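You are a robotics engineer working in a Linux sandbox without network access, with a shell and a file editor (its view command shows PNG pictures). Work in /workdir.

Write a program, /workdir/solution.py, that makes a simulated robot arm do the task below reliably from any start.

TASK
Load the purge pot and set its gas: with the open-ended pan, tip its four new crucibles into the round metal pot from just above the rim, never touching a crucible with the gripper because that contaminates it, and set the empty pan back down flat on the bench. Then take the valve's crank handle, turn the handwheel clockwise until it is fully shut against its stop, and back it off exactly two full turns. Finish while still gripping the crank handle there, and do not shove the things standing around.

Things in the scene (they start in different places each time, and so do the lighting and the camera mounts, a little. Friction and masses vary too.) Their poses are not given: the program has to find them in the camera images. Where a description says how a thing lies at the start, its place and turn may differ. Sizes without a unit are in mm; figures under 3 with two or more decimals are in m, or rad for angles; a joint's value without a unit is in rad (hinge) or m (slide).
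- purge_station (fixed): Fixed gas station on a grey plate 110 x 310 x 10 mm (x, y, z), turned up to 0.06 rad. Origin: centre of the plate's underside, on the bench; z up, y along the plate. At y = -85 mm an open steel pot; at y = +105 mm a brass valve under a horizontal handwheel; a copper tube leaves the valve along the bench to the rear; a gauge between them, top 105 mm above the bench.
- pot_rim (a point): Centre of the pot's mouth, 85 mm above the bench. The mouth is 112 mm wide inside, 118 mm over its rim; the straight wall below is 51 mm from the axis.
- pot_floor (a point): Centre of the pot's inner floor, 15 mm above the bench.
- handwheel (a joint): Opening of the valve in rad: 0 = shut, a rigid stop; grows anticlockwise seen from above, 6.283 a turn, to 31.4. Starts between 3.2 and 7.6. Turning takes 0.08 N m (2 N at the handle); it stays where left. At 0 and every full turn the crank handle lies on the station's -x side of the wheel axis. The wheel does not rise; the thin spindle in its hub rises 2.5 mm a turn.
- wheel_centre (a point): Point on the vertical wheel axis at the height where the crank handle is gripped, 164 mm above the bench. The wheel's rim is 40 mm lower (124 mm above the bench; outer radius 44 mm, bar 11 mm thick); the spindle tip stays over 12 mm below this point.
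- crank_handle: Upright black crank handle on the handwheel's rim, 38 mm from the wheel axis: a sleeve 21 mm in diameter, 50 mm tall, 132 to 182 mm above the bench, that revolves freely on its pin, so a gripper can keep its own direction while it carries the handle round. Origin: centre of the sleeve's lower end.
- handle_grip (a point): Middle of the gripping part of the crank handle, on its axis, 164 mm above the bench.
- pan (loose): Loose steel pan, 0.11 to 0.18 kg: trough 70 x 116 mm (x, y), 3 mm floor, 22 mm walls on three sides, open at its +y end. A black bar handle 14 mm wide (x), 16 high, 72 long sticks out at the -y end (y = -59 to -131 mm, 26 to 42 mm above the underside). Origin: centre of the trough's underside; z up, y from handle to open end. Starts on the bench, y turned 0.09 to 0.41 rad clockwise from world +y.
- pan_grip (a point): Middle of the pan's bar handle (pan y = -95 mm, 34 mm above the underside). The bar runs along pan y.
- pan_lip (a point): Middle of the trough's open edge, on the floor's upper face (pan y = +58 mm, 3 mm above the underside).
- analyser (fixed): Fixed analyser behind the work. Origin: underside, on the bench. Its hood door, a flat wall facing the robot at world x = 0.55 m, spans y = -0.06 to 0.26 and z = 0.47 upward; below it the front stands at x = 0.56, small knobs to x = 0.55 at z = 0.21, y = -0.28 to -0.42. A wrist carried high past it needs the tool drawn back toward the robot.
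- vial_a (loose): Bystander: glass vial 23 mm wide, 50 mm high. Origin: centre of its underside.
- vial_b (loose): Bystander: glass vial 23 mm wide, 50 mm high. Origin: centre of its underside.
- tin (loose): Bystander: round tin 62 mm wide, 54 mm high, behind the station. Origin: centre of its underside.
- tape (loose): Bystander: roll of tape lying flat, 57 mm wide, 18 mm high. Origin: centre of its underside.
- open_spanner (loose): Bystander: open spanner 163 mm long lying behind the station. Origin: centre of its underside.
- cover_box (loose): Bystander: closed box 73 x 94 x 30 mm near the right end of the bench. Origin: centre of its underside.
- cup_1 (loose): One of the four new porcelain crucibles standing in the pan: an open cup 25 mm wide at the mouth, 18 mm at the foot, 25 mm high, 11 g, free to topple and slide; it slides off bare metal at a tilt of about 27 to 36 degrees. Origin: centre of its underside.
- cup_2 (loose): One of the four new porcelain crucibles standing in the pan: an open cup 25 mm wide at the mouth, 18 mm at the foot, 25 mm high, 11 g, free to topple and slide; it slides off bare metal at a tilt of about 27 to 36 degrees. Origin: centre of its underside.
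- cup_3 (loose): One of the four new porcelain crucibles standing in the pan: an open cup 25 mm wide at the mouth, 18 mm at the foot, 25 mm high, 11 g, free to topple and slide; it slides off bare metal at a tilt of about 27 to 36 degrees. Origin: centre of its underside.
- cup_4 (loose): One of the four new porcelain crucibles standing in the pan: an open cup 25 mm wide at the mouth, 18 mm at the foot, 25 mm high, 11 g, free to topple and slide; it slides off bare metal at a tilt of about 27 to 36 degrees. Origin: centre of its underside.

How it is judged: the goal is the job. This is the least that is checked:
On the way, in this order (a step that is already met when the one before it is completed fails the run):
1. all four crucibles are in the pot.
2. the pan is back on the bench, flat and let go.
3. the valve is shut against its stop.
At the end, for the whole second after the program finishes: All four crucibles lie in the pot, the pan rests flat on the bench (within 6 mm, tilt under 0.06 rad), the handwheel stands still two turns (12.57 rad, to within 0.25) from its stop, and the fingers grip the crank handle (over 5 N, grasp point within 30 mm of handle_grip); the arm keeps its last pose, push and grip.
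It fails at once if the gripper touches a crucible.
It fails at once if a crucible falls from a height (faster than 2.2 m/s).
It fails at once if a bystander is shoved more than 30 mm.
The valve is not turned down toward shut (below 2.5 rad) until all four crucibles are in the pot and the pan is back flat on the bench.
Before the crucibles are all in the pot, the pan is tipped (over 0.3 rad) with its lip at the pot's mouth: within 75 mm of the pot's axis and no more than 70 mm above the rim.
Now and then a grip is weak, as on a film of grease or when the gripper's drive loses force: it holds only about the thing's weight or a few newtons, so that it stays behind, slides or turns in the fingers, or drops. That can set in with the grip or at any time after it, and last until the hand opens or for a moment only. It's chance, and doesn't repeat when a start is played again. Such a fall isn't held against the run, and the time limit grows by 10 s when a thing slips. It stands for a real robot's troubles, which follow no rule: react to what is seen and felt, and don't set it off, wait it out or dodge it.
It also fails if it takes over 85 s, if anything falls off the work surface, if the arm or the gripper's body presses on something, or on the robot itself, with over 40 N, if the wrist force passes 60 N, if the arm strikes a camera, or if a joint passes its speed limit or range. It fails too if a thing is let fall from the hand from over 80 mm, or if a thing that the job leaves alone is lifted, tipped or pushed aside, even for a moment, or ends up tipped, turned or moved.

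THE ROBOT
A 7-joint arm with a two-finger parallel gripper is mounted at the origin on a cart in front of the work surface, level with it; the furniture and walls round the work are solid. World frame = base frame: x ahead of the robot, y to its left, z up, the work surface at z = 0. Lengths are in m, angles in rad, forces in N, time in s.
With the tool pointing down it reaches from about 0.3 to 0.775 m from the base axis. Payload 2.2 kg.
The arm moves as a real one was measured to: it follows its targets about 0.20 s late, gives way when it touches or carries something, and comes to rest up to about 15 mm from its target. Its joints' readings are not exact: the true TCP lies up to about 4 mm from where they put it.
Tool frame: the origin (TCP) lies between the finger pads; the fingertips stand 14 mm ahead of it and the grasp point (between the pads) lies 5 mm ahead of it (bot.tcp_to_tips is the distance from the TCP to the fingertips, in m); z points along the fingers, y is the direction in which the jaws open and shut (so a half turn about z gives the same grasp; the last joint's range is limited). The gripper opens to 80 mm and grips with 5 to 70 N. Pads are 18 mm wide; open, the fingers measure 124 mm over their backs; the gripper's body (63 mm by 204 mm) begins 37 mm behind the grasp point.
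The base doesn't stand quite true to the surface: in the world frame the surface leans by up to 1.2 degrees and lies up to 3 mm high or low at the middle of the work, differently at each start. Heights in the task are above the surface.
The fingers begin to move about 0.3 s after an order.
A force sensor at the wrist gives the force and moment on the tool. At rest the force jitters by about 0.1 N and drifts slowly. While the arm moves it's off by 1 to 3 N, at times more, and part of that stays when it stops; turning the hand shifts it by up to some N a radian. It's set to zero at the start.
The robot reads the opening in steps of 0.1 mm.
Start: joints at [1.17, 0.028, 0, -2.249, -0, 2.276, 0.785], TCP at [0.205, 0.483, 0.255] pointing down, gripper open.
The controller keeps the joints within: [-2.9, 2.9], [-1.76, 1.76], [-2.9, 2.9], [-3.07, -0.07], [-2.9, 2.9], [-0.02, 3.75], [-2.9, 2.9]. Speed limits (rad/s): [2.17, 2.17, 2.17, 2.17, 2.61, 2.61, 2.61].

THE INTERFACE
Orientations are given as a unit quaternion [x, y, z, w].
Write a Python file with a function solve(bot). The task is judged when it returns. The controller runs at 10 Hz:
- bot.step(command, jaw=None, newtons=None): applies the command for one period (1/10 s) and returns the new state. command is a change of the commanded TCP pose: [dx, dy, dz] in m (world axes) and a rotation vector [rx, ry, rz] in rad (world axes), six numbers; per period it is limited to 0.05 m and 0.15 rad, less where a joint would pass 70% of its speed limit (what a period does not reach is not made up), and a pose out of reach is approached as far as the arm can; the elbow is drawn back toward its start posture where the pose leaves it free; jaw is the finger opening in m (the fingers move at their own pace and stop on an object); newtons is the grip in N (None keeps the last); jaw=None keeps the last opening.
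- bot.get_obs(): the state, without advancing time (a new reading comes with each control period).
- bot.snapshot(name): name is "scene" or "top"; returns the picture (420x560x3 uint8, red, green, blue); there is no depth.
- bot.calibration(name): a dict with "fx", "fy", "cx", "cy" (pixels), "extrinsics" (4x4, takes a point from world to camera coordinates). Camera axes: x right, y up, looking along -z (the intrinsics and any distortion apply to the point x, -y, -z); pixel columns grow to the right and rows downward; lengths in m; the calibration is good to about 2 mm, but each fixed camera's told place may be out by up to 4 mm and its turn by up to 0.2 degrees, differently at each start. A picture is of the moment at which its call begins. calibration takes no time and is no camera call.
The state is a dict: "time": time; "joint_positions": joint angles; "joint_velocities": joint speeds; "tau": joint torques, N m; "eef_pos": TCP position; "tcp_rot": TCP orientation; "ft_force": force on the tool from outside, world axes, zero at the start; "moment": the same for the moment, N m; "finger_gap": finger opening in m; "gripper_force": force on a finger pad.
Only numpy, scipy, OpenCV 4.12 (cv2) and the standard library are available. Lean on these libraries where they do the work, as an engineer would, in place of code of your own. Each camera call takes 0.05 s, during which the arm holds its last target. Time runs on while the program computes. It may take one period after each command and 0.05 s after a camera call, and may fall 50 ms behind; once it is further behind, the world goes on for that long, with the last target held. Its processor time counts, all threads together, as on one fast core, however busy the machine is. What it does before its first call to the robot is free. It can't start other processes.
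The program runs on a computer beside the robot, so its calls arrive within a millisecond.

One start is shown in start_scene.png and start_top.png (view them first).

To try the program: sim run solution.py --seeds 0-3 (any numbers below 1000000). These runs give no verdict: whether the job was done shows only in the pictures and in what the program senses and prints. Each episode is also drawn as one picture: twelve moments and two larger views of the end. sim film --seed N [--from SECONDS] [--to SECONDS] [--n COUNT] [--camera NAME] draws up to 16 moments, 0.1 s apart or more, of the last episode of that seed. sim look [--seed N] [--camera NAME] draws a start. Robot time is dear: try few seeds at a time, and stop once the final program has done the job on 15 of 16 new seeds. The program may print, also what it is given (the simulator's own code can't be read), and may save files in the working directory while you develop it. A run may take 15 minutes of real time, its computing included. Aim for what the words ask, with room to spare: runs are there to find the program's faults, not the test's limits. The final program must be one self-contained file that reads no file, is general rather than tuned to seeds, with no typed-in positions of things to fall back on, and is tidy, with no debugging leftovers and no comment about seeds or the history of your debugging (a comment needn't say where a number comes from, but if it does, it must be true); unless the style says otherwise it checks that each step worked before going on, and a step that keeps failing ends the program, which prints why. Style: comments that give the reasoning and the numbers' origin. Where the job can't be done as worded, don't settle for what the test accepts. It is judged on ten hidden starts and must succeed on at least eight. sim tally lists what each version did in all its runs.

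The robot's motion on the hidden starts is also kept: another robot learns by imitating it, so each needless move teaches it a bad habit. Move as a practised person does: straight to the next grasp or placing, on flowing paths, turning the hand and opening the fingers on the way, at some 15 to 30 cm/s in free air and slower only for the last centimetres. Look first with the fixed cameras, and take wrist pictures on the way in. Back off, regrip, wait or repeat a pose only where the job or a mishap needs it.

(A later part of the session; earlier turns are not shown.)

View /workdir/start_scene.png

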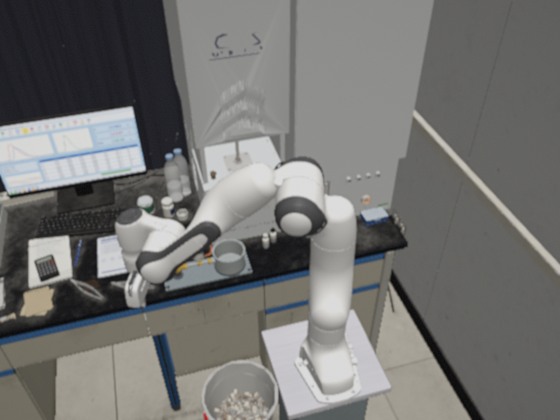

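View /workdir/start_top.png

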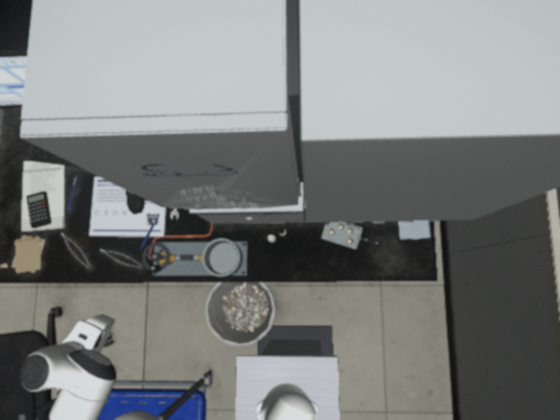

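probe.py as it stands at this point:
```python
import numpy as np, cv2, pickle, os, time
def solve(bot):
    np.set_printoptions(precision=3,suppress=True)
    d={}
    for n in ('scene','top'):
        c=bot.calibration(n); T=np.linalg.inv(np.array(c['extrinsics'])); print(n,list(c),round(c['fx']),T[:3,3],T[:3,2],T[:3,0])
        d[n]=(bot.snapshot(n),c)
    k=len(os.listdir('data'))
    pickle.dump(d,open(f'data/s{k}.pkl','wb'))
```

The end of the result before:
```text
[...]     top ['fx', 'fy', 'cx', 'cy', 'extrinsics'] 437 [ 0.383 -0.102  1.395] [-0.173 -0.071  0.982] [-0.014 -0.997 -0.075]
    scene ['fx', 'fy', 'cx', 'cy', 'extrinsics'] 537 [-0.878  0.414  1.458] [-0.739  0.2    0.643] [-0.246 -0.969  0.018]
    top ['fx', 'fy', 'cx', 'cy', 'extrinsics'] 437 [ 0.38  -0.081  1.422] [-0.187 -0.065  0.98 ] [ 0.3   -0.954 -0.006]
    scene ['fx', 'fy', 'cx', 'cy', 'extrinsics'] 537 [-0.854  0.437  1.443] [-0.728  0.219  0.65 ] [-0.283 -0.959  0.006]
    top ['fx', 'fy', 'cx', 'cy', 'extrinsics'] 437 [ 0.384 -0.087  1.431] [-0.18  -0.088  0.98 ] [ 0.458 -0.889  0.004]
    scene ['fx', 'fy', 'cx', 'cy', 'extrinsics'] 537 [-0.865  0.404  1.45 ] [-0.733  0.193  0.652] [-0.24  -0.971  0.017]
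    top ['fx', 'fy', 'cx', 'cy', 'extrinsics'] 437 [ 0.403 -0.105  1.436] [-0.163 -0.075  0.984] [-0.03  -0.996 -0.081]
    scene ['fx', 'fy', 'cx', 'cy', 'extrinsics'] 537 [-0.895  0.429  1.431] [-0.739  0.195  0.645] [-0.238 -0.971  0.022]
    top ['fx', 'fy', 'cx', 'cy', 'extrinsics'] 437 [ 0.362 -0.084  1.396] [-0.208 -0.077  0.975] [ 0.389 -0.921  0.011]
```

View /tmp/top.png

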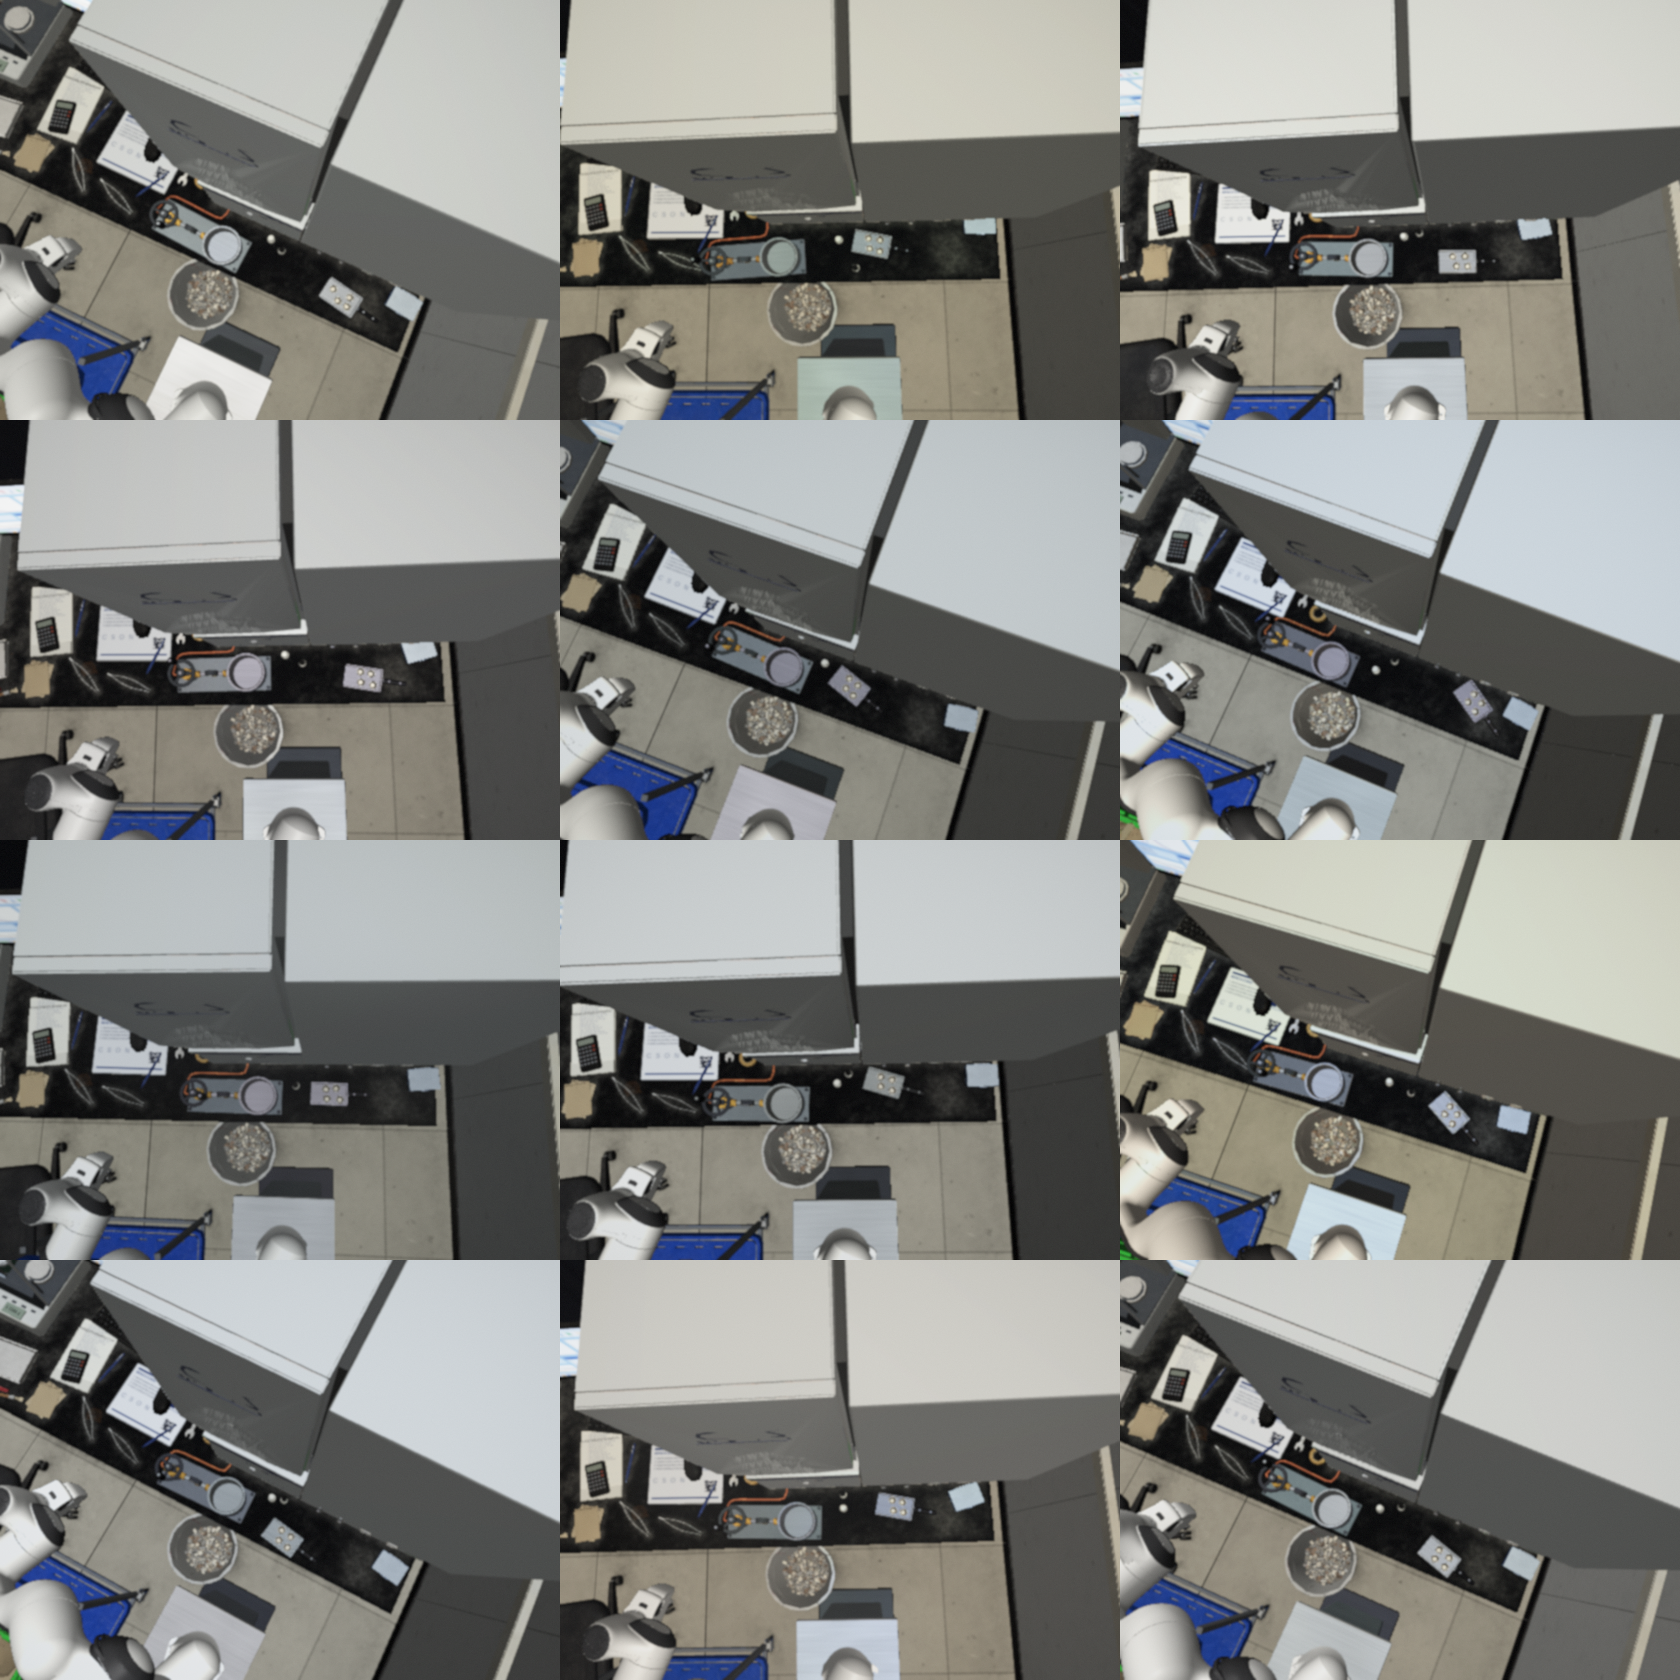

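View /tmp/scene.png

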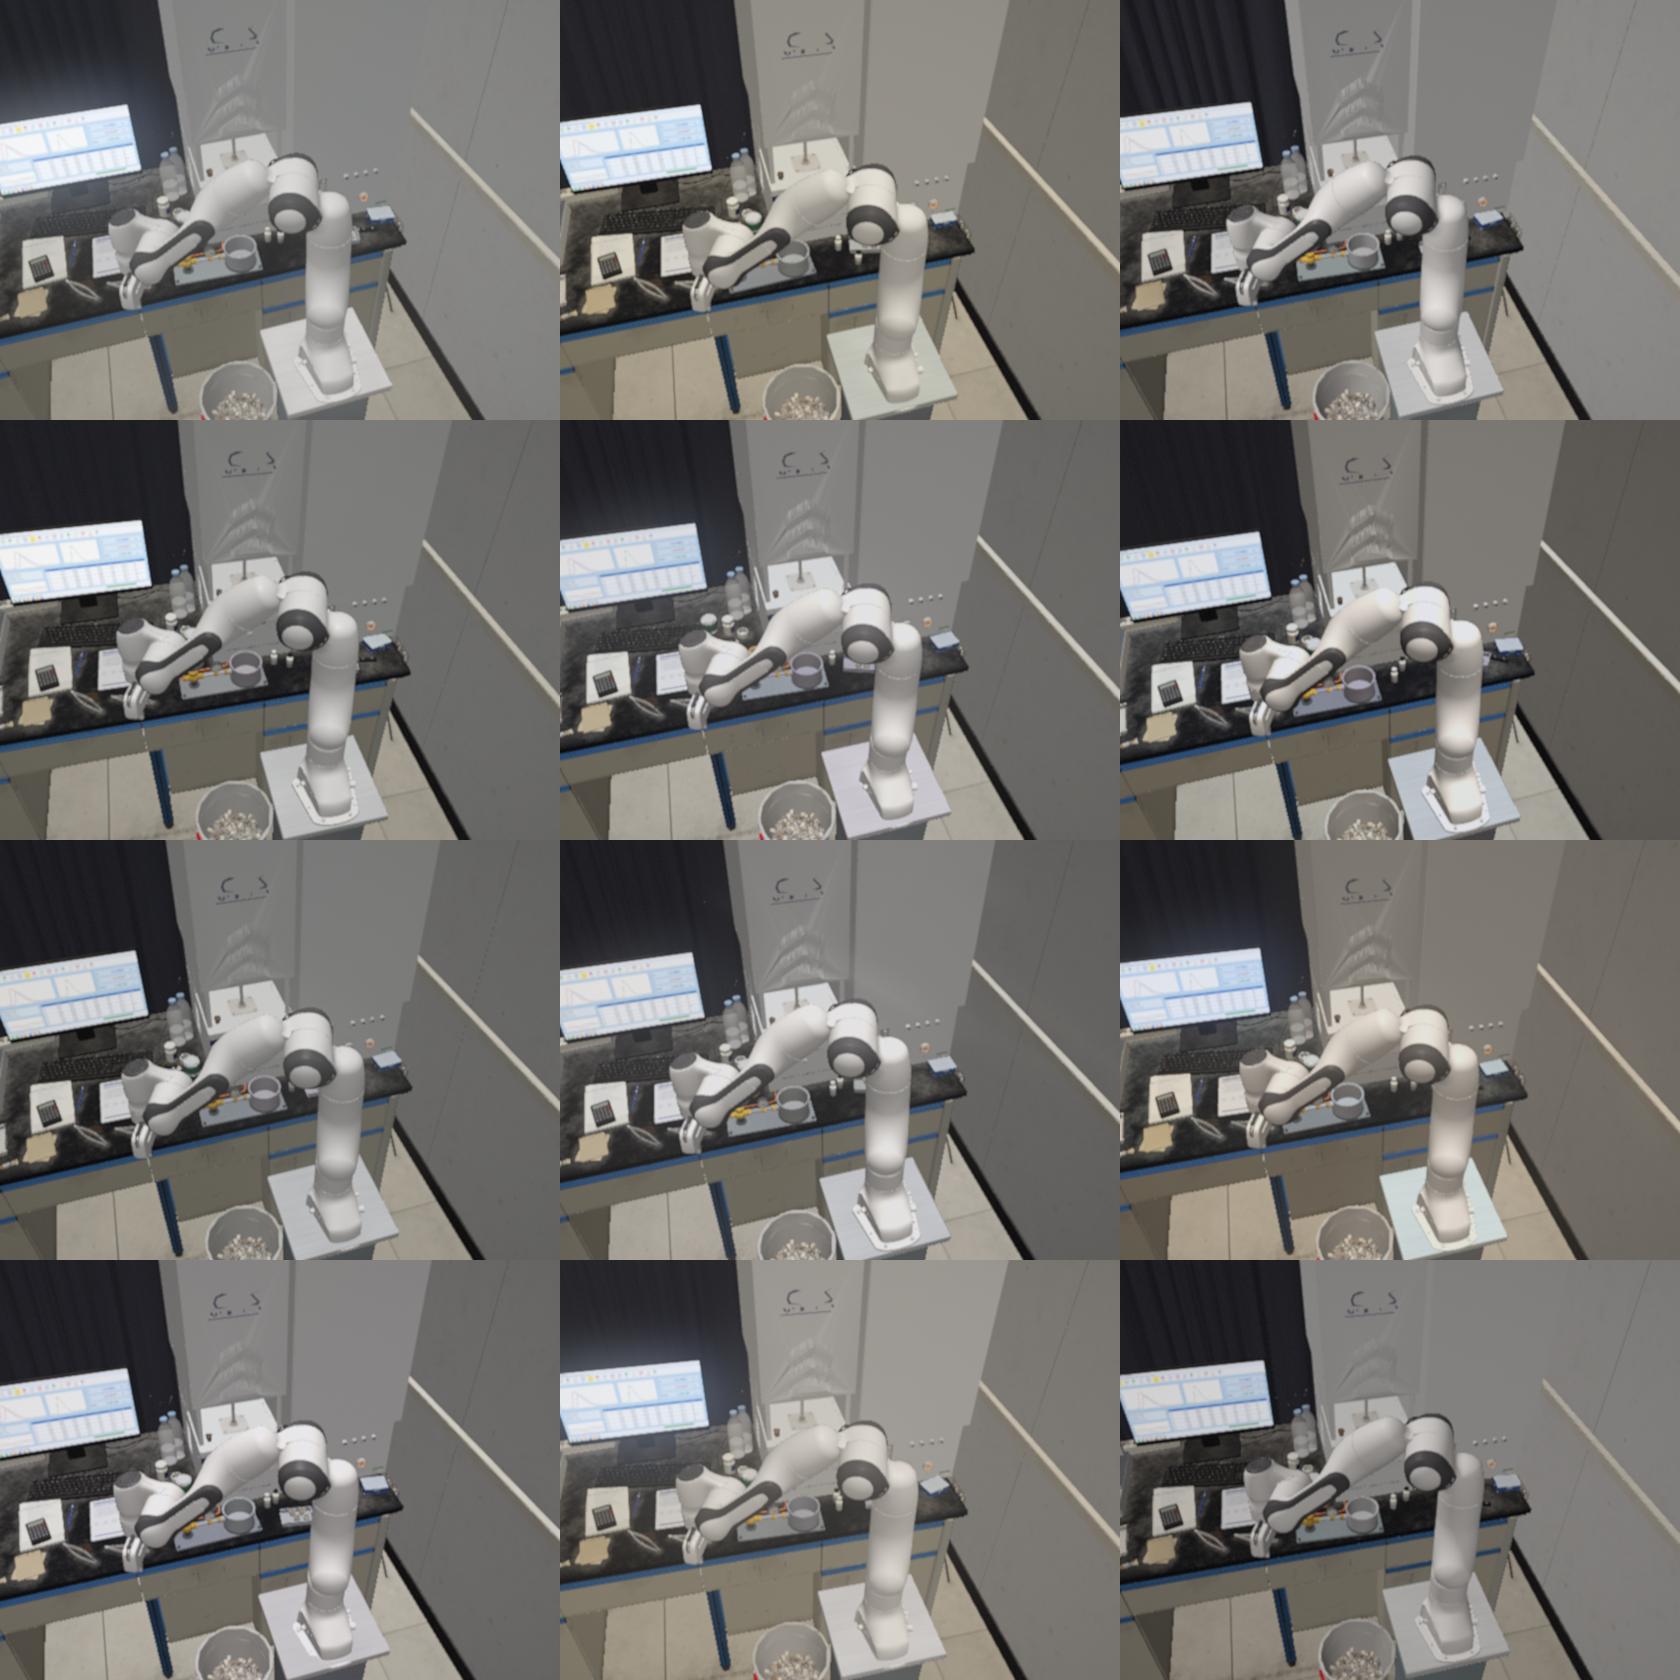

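```bash
cd /workdir; cat > viz.py <<'E'
import pickle,cv2,numpy as np
def proj(c,P):
    E=np.array(c['extrinsics']);p=P@E[:3,:3].T+E[:3,3]
    return np.stack([c['cx']+c['fx']*p[...,0]/-p[...,2],c['cy']+c['fy']*p[...,1]/p[...,2]],-1)
def rect(im,c,z,x0,x1,y0,y1,res):
    X,Y=np.meshgrid(np.arange(x1,x0,-res),np.arange(y1,y0,-res),indexing='ij')
    uv=proj(c,np.stack([X,Y,X*0+z],-1)).astype(np.float32)
    return cv2.remap(im,uv[...,0],uv[...,1],cv2.INTER_CUBIC)
def load(k): return pickle.load(open(f'data/s{k}.pkl','rb'))
E
python3 -c "
from viz import *
for j in range(2):
  ims=[]
  for k in range(6*j,6*j+6):
    im,c=load(k)['top']
    r=rect(im,c,0.01,0.36,0.60,-0.55,0.45,0.00066)[...,::-1]
    r=(255*(r/255.)**0.6).astype(np.uint8).copy()
    for y in np.arange(-.5,.45,.1): cv2.putText(r,'|%.1f'%y,(int((.45-y)/.00066),15),0,.5,(0,255,255))
    for x in np.arange(.4,.6,.05): cv2.putText(r,'_%.2f'%x,(0,int((.6-x)/.00066)),0,.5,(0,255,255))
    ims.append(r)
  cv2.imwrite(f'/tmp/r{j}.png',np.vstack(ims))
"
```

View /tmp/r0.png

View /tmp/r1.png

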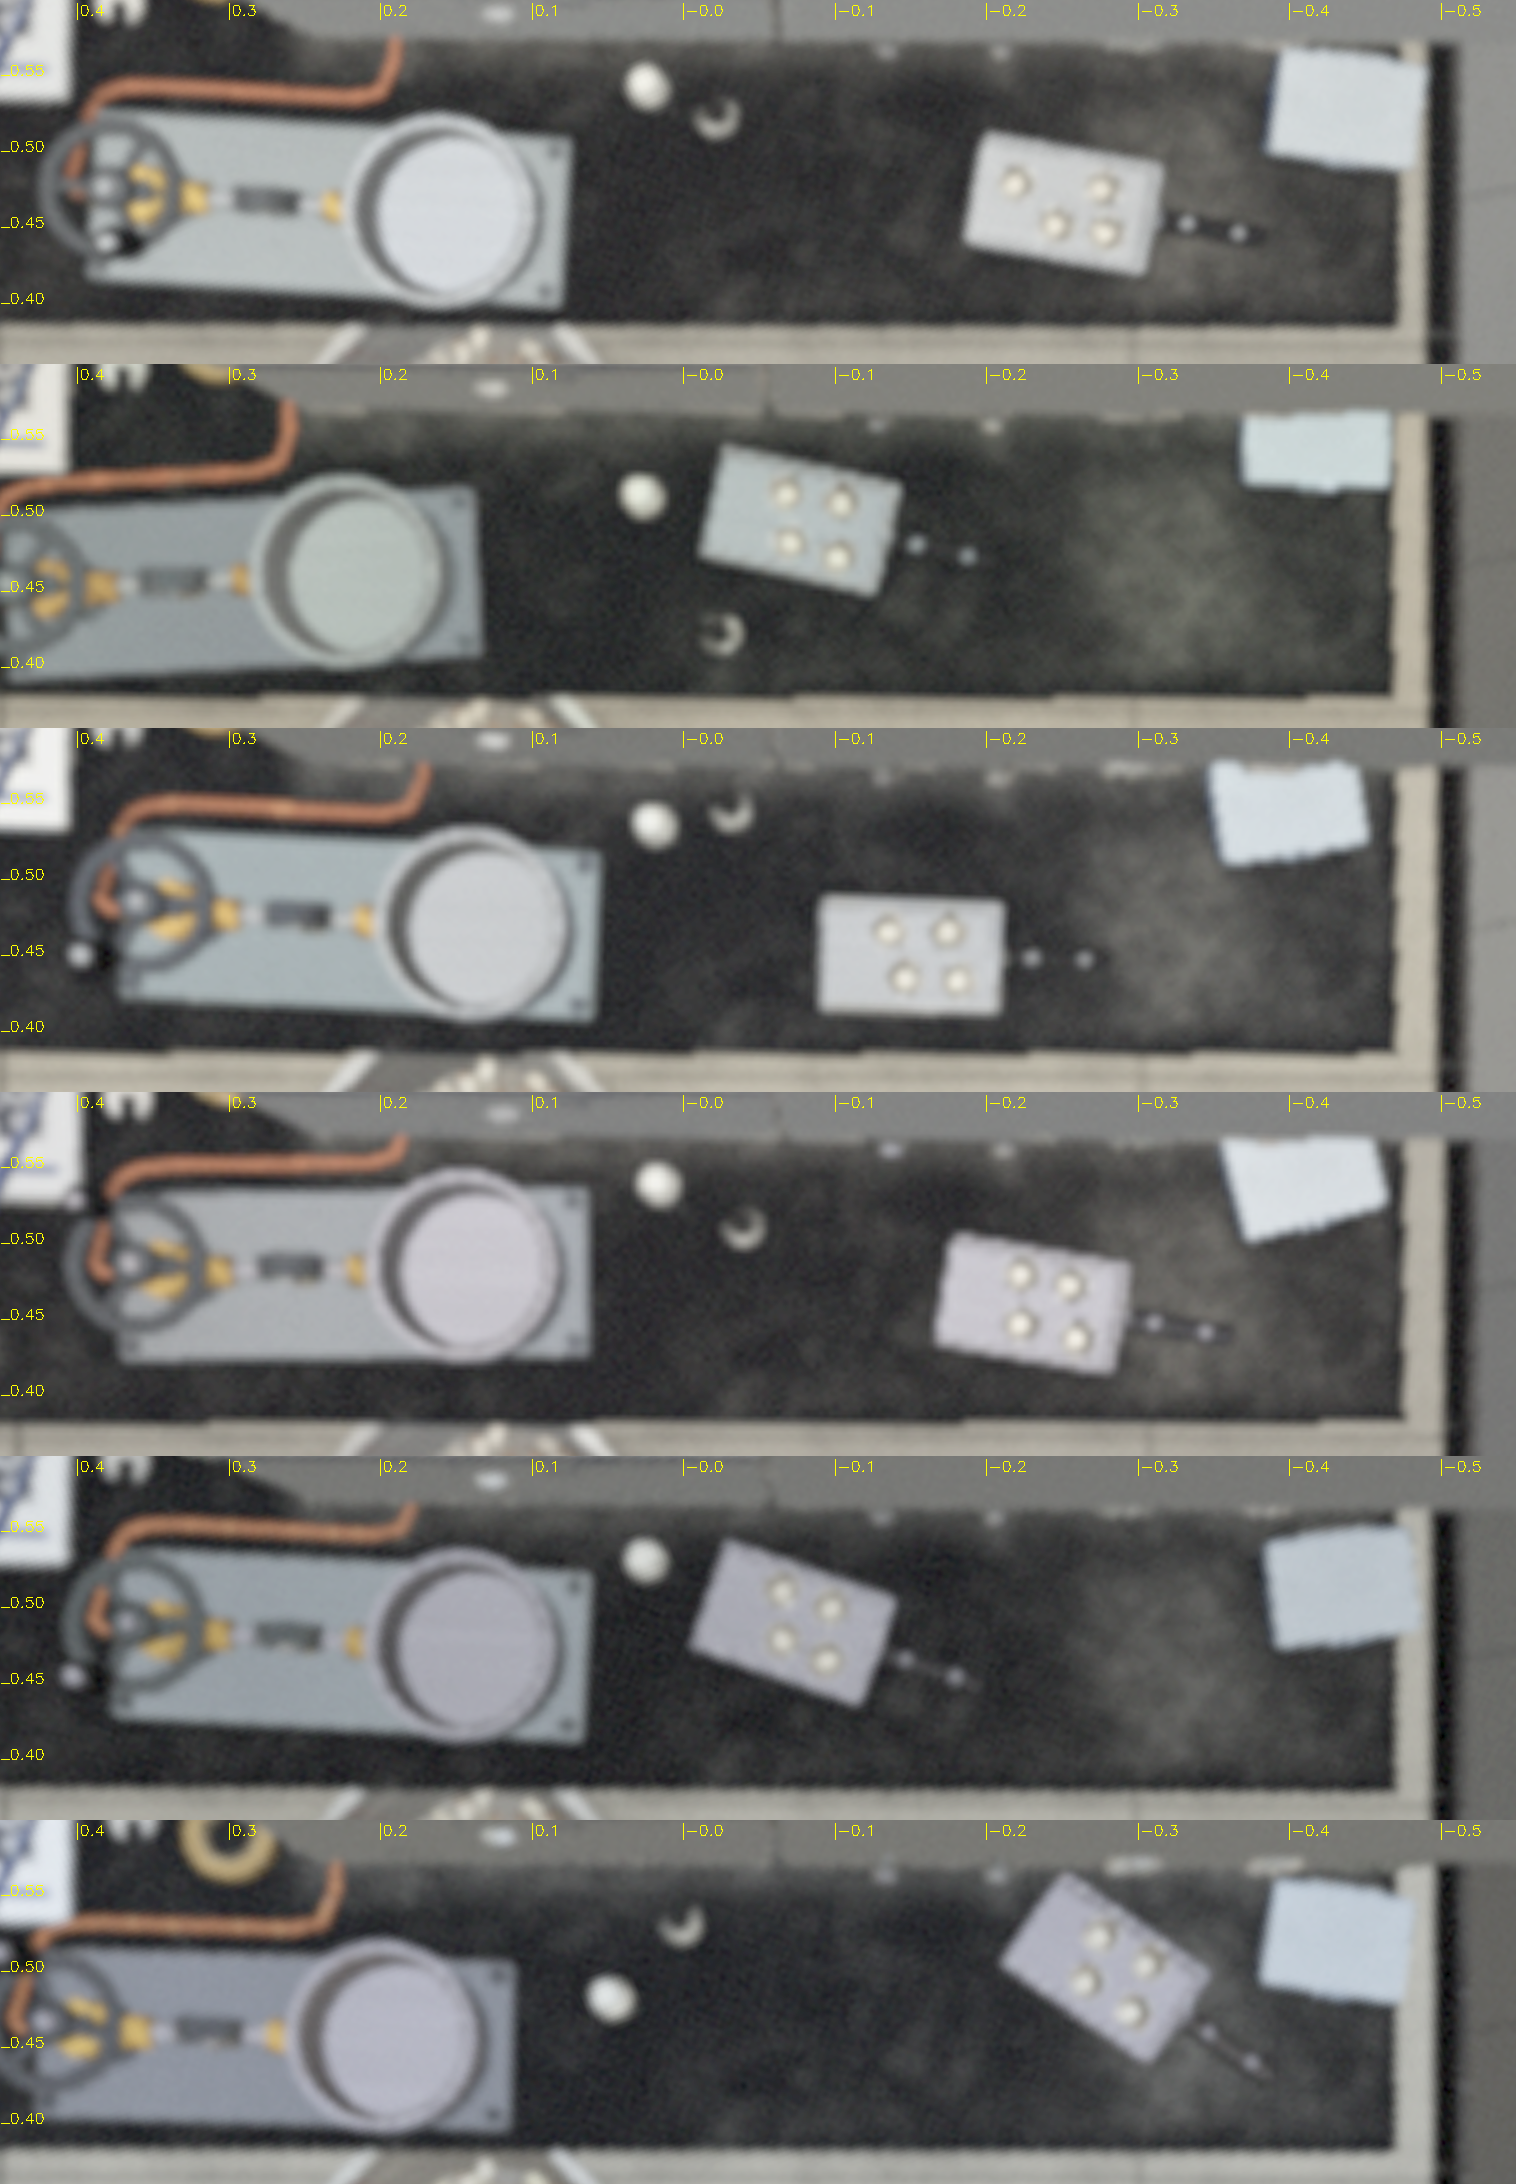

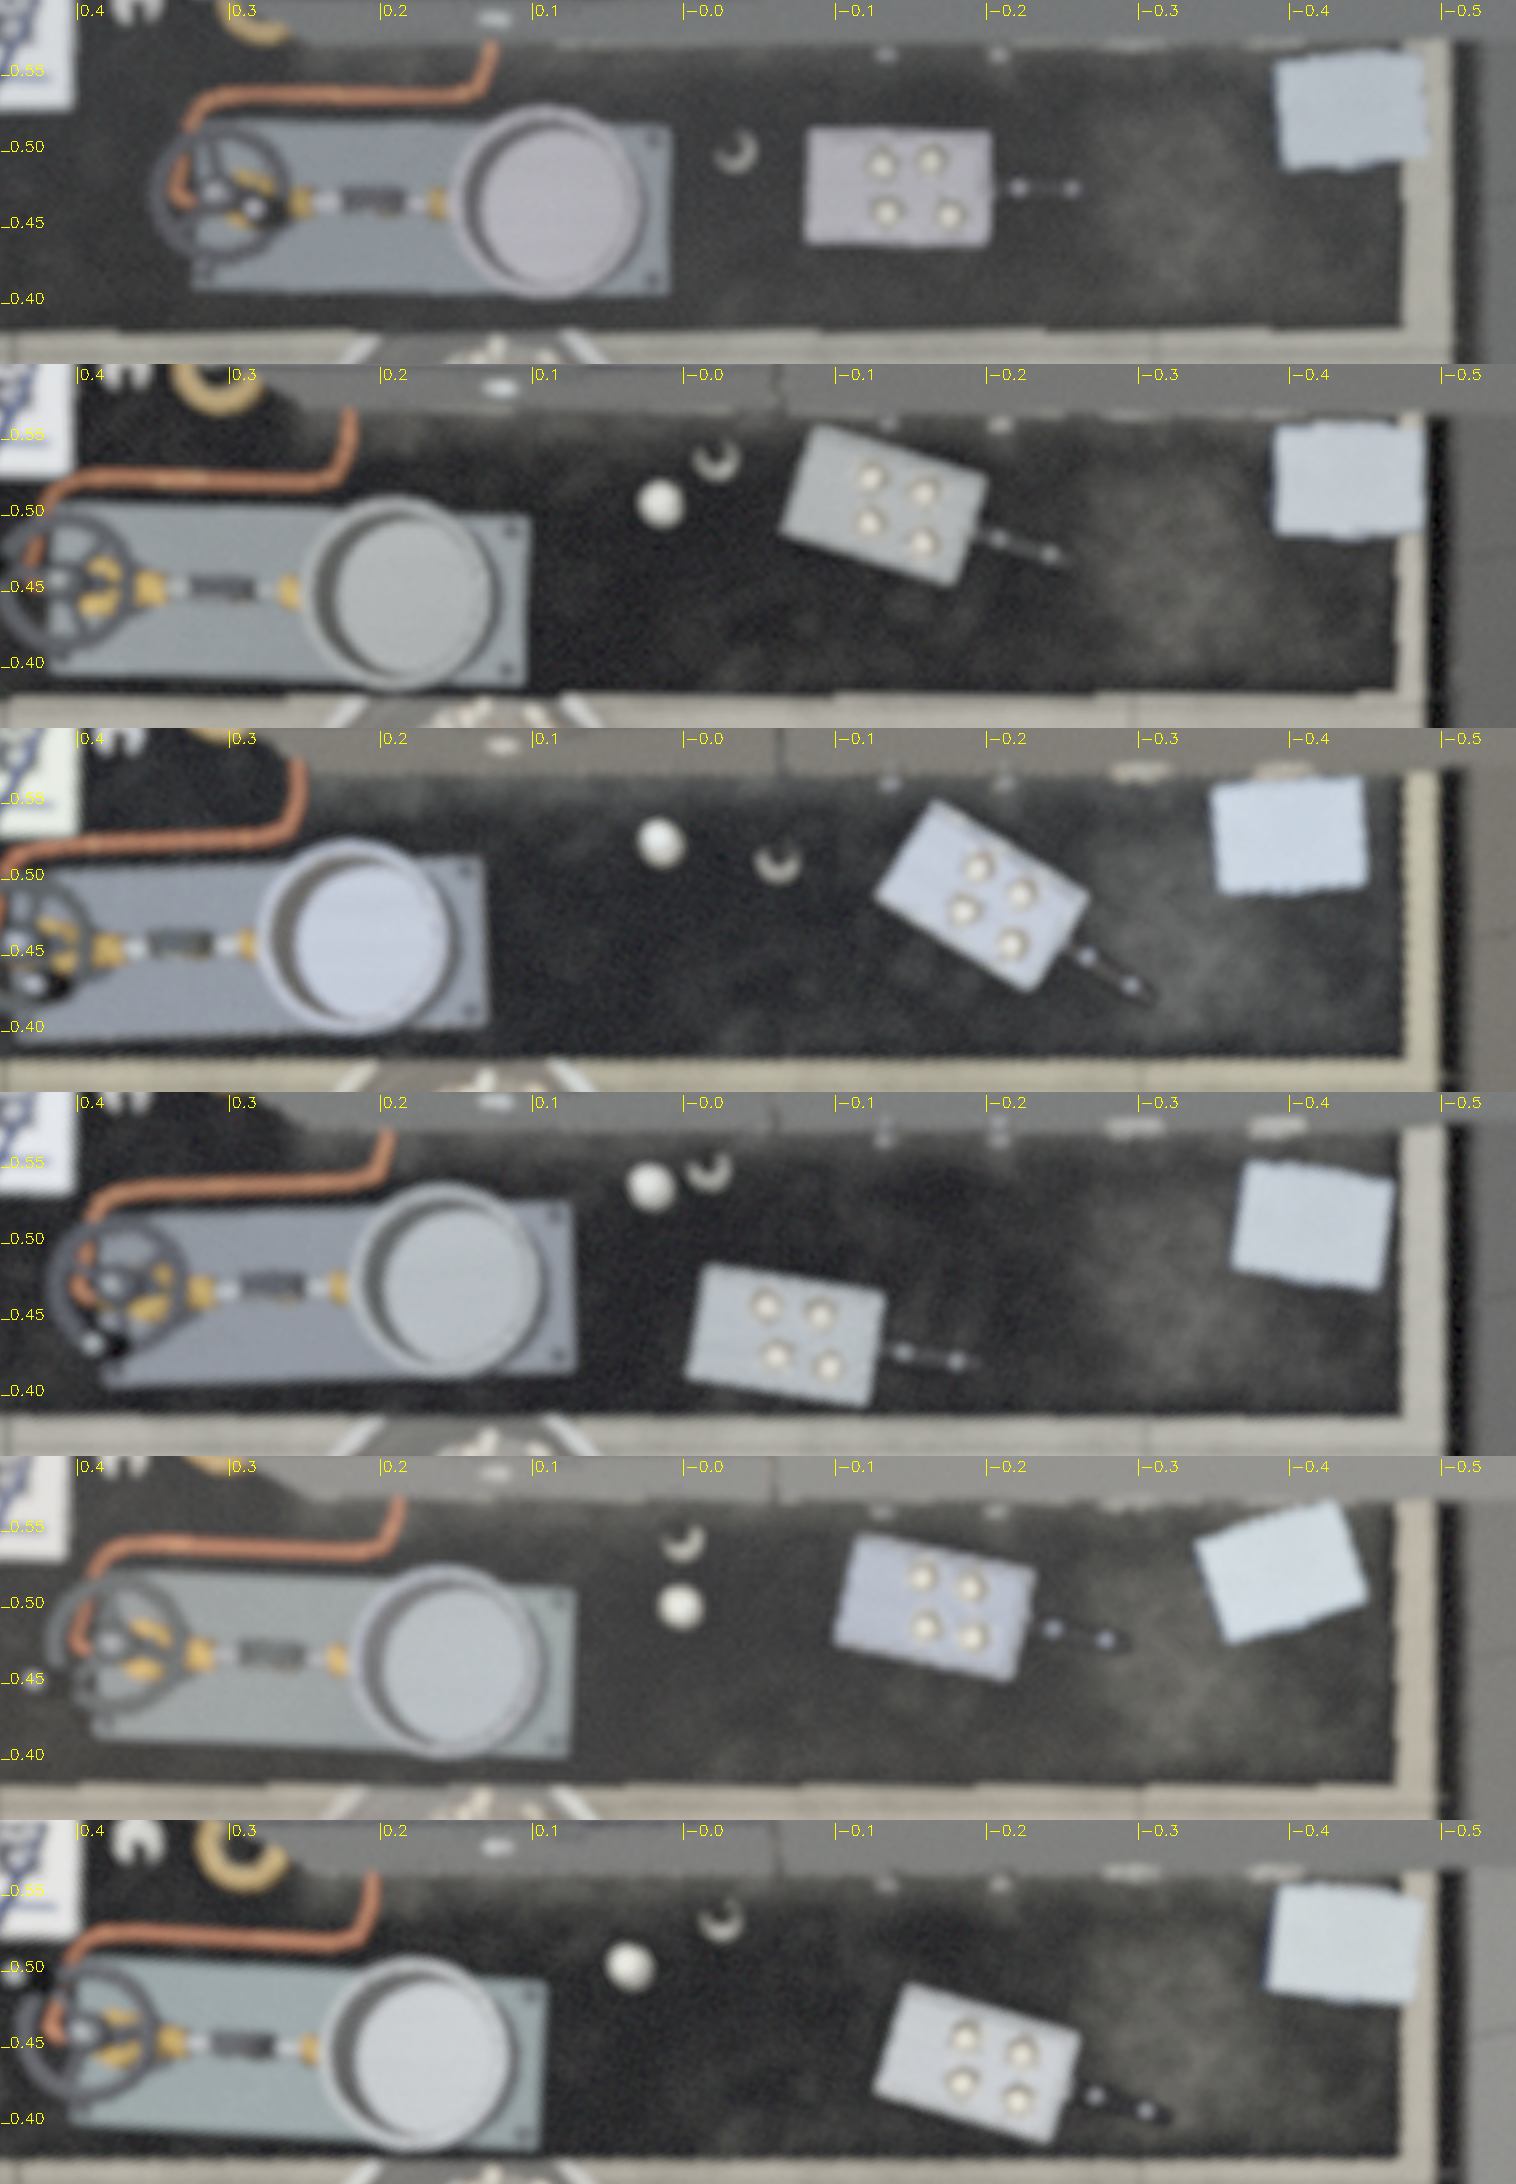

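```bash
cd /workdir; cat > per.py <<'E'
import numpy as np, cv2
from scipy.ndimage import map_coordinates
from scipy.optimize import least_squares

def rot_z(a):
    c,s=np.cos(a),np.sin(a); return np.array([[c,-s,0],[s,c,0],[0,0,1.]])

class View:
    def __init__(self,im,cal):
        self.rgb=im.astype(np.float32); self.grey=self.rgb.mean(2); self.cal=cal
        self.E=np.asarray(cal['extrinsics']); self.eye=-self.E[:3,:3].T@self.E[:3,3]
    def pixels(self,P):
        p=P@self.E[:3,:3].T+self.E[:3,3]; c=self.cal
        return c['cx']-c['fx']*p[...,0]/p[...,2], c['cy']+c['fy']*p[...,1]/p[...,2]
    def sample(self,P,im=None):
        u,v=self.pixels(P)
        return cv2.remap(self.grey if im is None else im,u.astype(np.float32),v.astype(np.float32),cv2.INTER_CUBIC,borderMode=cv2.BORDER_REPLICATE)
def grid(xs,ys,z):
    X,Y=np.meshgrid(xs,ys,indexing='ij'); return np.stack([X,Y,np.full_like(X,z)],-1)

def side(a,b,n,step=.004):
    a,b=np.array(a),np.array(b); P=np.linspace(a,b,int(np.linalg.norm(b-a)/step)+1)
    return np.hstack([P,np.tile(n,(len(P),1))])
def arc(c,r,a0,a1,step=.004):
    a=np.arange(a0,a1,step/r); n=np.stack([np.cos(a),np.sin(a),0*a],1)
    return np.hstack([c+r*n,n])
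PLATE=np.vstack([side((-.055,-.04,.01),(-.055,.12,.01),(-1,0,0)),side((.055,-.02,.01),(.055,.10,.01),(1,0,0)),side((-.05,-.155,.01),(.05,-.155,.01),(0,-1,0),.002)])
PAN=np.vstack([side((-.035,-.052,.022),(-.035,.052,.022),(-1,0,0)),side((.035,-.052,.022),(.035,.052,.022),(1,0,0)),
 side((-.03,.058,.003),(.03,.058,.003),(0,1,0)),side((-.03,-.058,.022),(-.012,-.058,.022),(0,-1,0)),side((.012,-.058,.022),(.03,-.058,.022),(0,-1,0))])

def search(view,model,z,yaws,ys):
    res=.003; xs=np.arange(.32,.64,res); ys=np.arange(*ys,res)
    img=np.log(np.maximum(view.sample(grid(xs,ys,z)),0)+20)
    best=(-9,)
    for yaw in yaws:
        R=rot_z(yaw); P=model[:,:3]@R.T; N=model[:,3:]@R.T
        h=np.ceil(np.abs(P[:,:2]).max(0)/res).astype(int)+3
        k=np.zeros(2*h+1,np.float32)
        for s in (1,-1):
            ij=np.rint((P-s*.005*N)[:,:2]/res).astype(int)+h
            np.add.at(k,tuple(ij.T),s/len(P))
        sc=cv2.matchTemplate(img,k,cv2.TM_CCORR)
        i,j=np.unravel_index(sc.argmax(),sc.shape)
        best=max(best,(sc[i,j],xs[i+h[0]],ys[j+h[1]],yaw))
    return best
def refine(view,model,pose):
    s=np.arange(-.008,.0081,.0005)
    pose=np.array(pose)
    for it in range(3):
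        R=rot_z(pose[2]); A=model[:,:3]@R.T; N=model[:,3:]@R.T; P=A+[*pose[:2],0]
        prof=view.sample(P[:,None]+s[None,:,None]*N[:,None])
        g=np.maximum(-np.gradient(prof,axis=1),0); g=np.maximum(g-.5*g.max(1,keepdims=True),0)+1e-9
        d=g@s/g.sum(1)
        J=np.stack([N[:,0],N[:,1],A[:,0]*N[:,1]-A[:,1]*N[:,0],np.ones(len(N))],1)
        w=np.ones(len(d))
        for _ in range(5):
            x=np.linalg.lstsq(J*w[:,None],d*w,rcond=None)[0]; r=d-J@x; w=1/np.sqrt(1+(r/.001)**2)
        pose+=x[:3]
    return pose,x[3],np.mean(abs(r)<.0015)
E
python3 -c "
from per import *; from viz import load
import time
np.set_printoptions(precision=4,suppress=True)
ims=[]
for k in range(12):
  v=View(*load(k)['top']); t=time.time()
  M=np.vstack([PLATE,arc((0,-.085,.085),.059,-.4,.4),arc((0,-.085,.085),.059,2.7,3.5)])
  b=search(v,PLATE,.01,np.arange(-.09,.1,.03),(-.15,.55)); s=refine(v,M,b[1:])
  c=search(v,PAN,.015,np.arange(-.9,.4,.07),(-.52,s[0][1]-.14)); p=refine(v,PAN,c[1:])
  g=p[0][:2]+(rot_z(p[0][2])@[0,-.085,0])[:2]
  print(k,np.array(b[0]).round(2),s[0],round(s[1],4),round(s[2],2),'|',np.array(c[0]).round(2),p[0],round(p[1],4),round(p[2],2),g,round(time.time()-t,3))
  W=rot_z(s[0][2])@[0,.105,0]+[*s[0][:2],0]
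  a=np.arange(.07,-.07,-.0004)
  r=v.sample(grid(W[0]+a,W[1]+a,.184),v.rgb).clip(0,255); r=(255*(r/255)**.6).astype(np.uint8)[...,::-1].copy()
  cv2.circle(r,(175,175),95,(0,255,0),1)
  ims.append(r)
cv2.imwrite('/tmp/a.png',np.vstack([np.hstack(ims[i*4:i*4+4]) for i in range(3)]))
"
```

View /tmp/a.png

```text
0 1.26 [ 0.4626  0.2326 -0.0603] 0.0009 0.99 | 0.99 [ 0.4651 -0.251  -0.1794] 0.002 1.0 [ 0.4499 -0.3347] 0.025
1 1.11 [0.4554 0.2904 0.0577] 0.0007 0.98 | 1.07 [ 0.4967 -0.0775 -0.2212] 0.0019 1.0 [ 0.478  -0.1604] 0.015
2 1.24 [ 0.4706  0.2123 -0.0465] 0.0008 0.98 | 1.04 [ 0.4494 -0.1506 -0.0262] 0.0019 1.0 [ 0.4472 -0.2355] 0.015
3 1.15 [0.4796 0.2175 0.0027] 0.0005 0.97 | 1.01 [ 0.4594 -0.2306 -0.1731] 0.0017 1.0 [ 0.4448 -0.3144] 0.015
4 1.19 [ 0.4759  0.2184 -0.0489] 0.001 0.99 | 1.02 [ 0.4896 -0.0731 -0.335 ] 0.0021 1.0 [ 0.4616 -0.1533] 0.015
5 1.08 [ 0.4555  0.2681 -0.0282] 0.001 0.99 | 0.95 [ 0.5167 -0.4439 -0.1482] -0.0003 0.56 [ 0.5041 -0.5279] 0.011
6 0.83 [ 0.4635  0.1648 -0.005 ] 0.0007 0.97 | 0.85 [ 0.4761 -0.1425 -0.0241] 0.002 1.0 [ 0.4741 -0.2275] 0.011
7 1.19 [ 0.4484  0.2595 -0.0326] 0.001 0.99 | 1.01 [ 0.5065 -0.1327 -0.304 ] 0.0019 1.0 [ 0.481  -0.2138] 0.011
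8 1.13 [0.4544 0.2864 0.0373] 0.0008 0.99 | 0.99 [ 0.4884 -0.1975 -0.5554] 0.0024 1.0 [ 0.4436 -0.2697] 0.011
9 1.12 [0.4675 0.2282 0.0359] 0.001 0.99 | 1.04 [ 0.4394 -0.0684 -0.163 ] 0.0022 1.0 [ 0.4256 -0.1523] 0.01
10 0.9 [ 0.4641  0.2284 -0.0371] 0.0005 0.99 | 0.92 [ 0.5    -0.1659 -0.21  ] 0.0018 0.99 [ 0.4823 -0.249 ] 0.011
11 1.22 [ 0.4466  0.248  -0.0564] 0.0004 0.99 | 1.09 [ 0.439  -0.1944 -0.2838] 0.002 1.0 [ 0.4152 -0.276 ] 0.01
```

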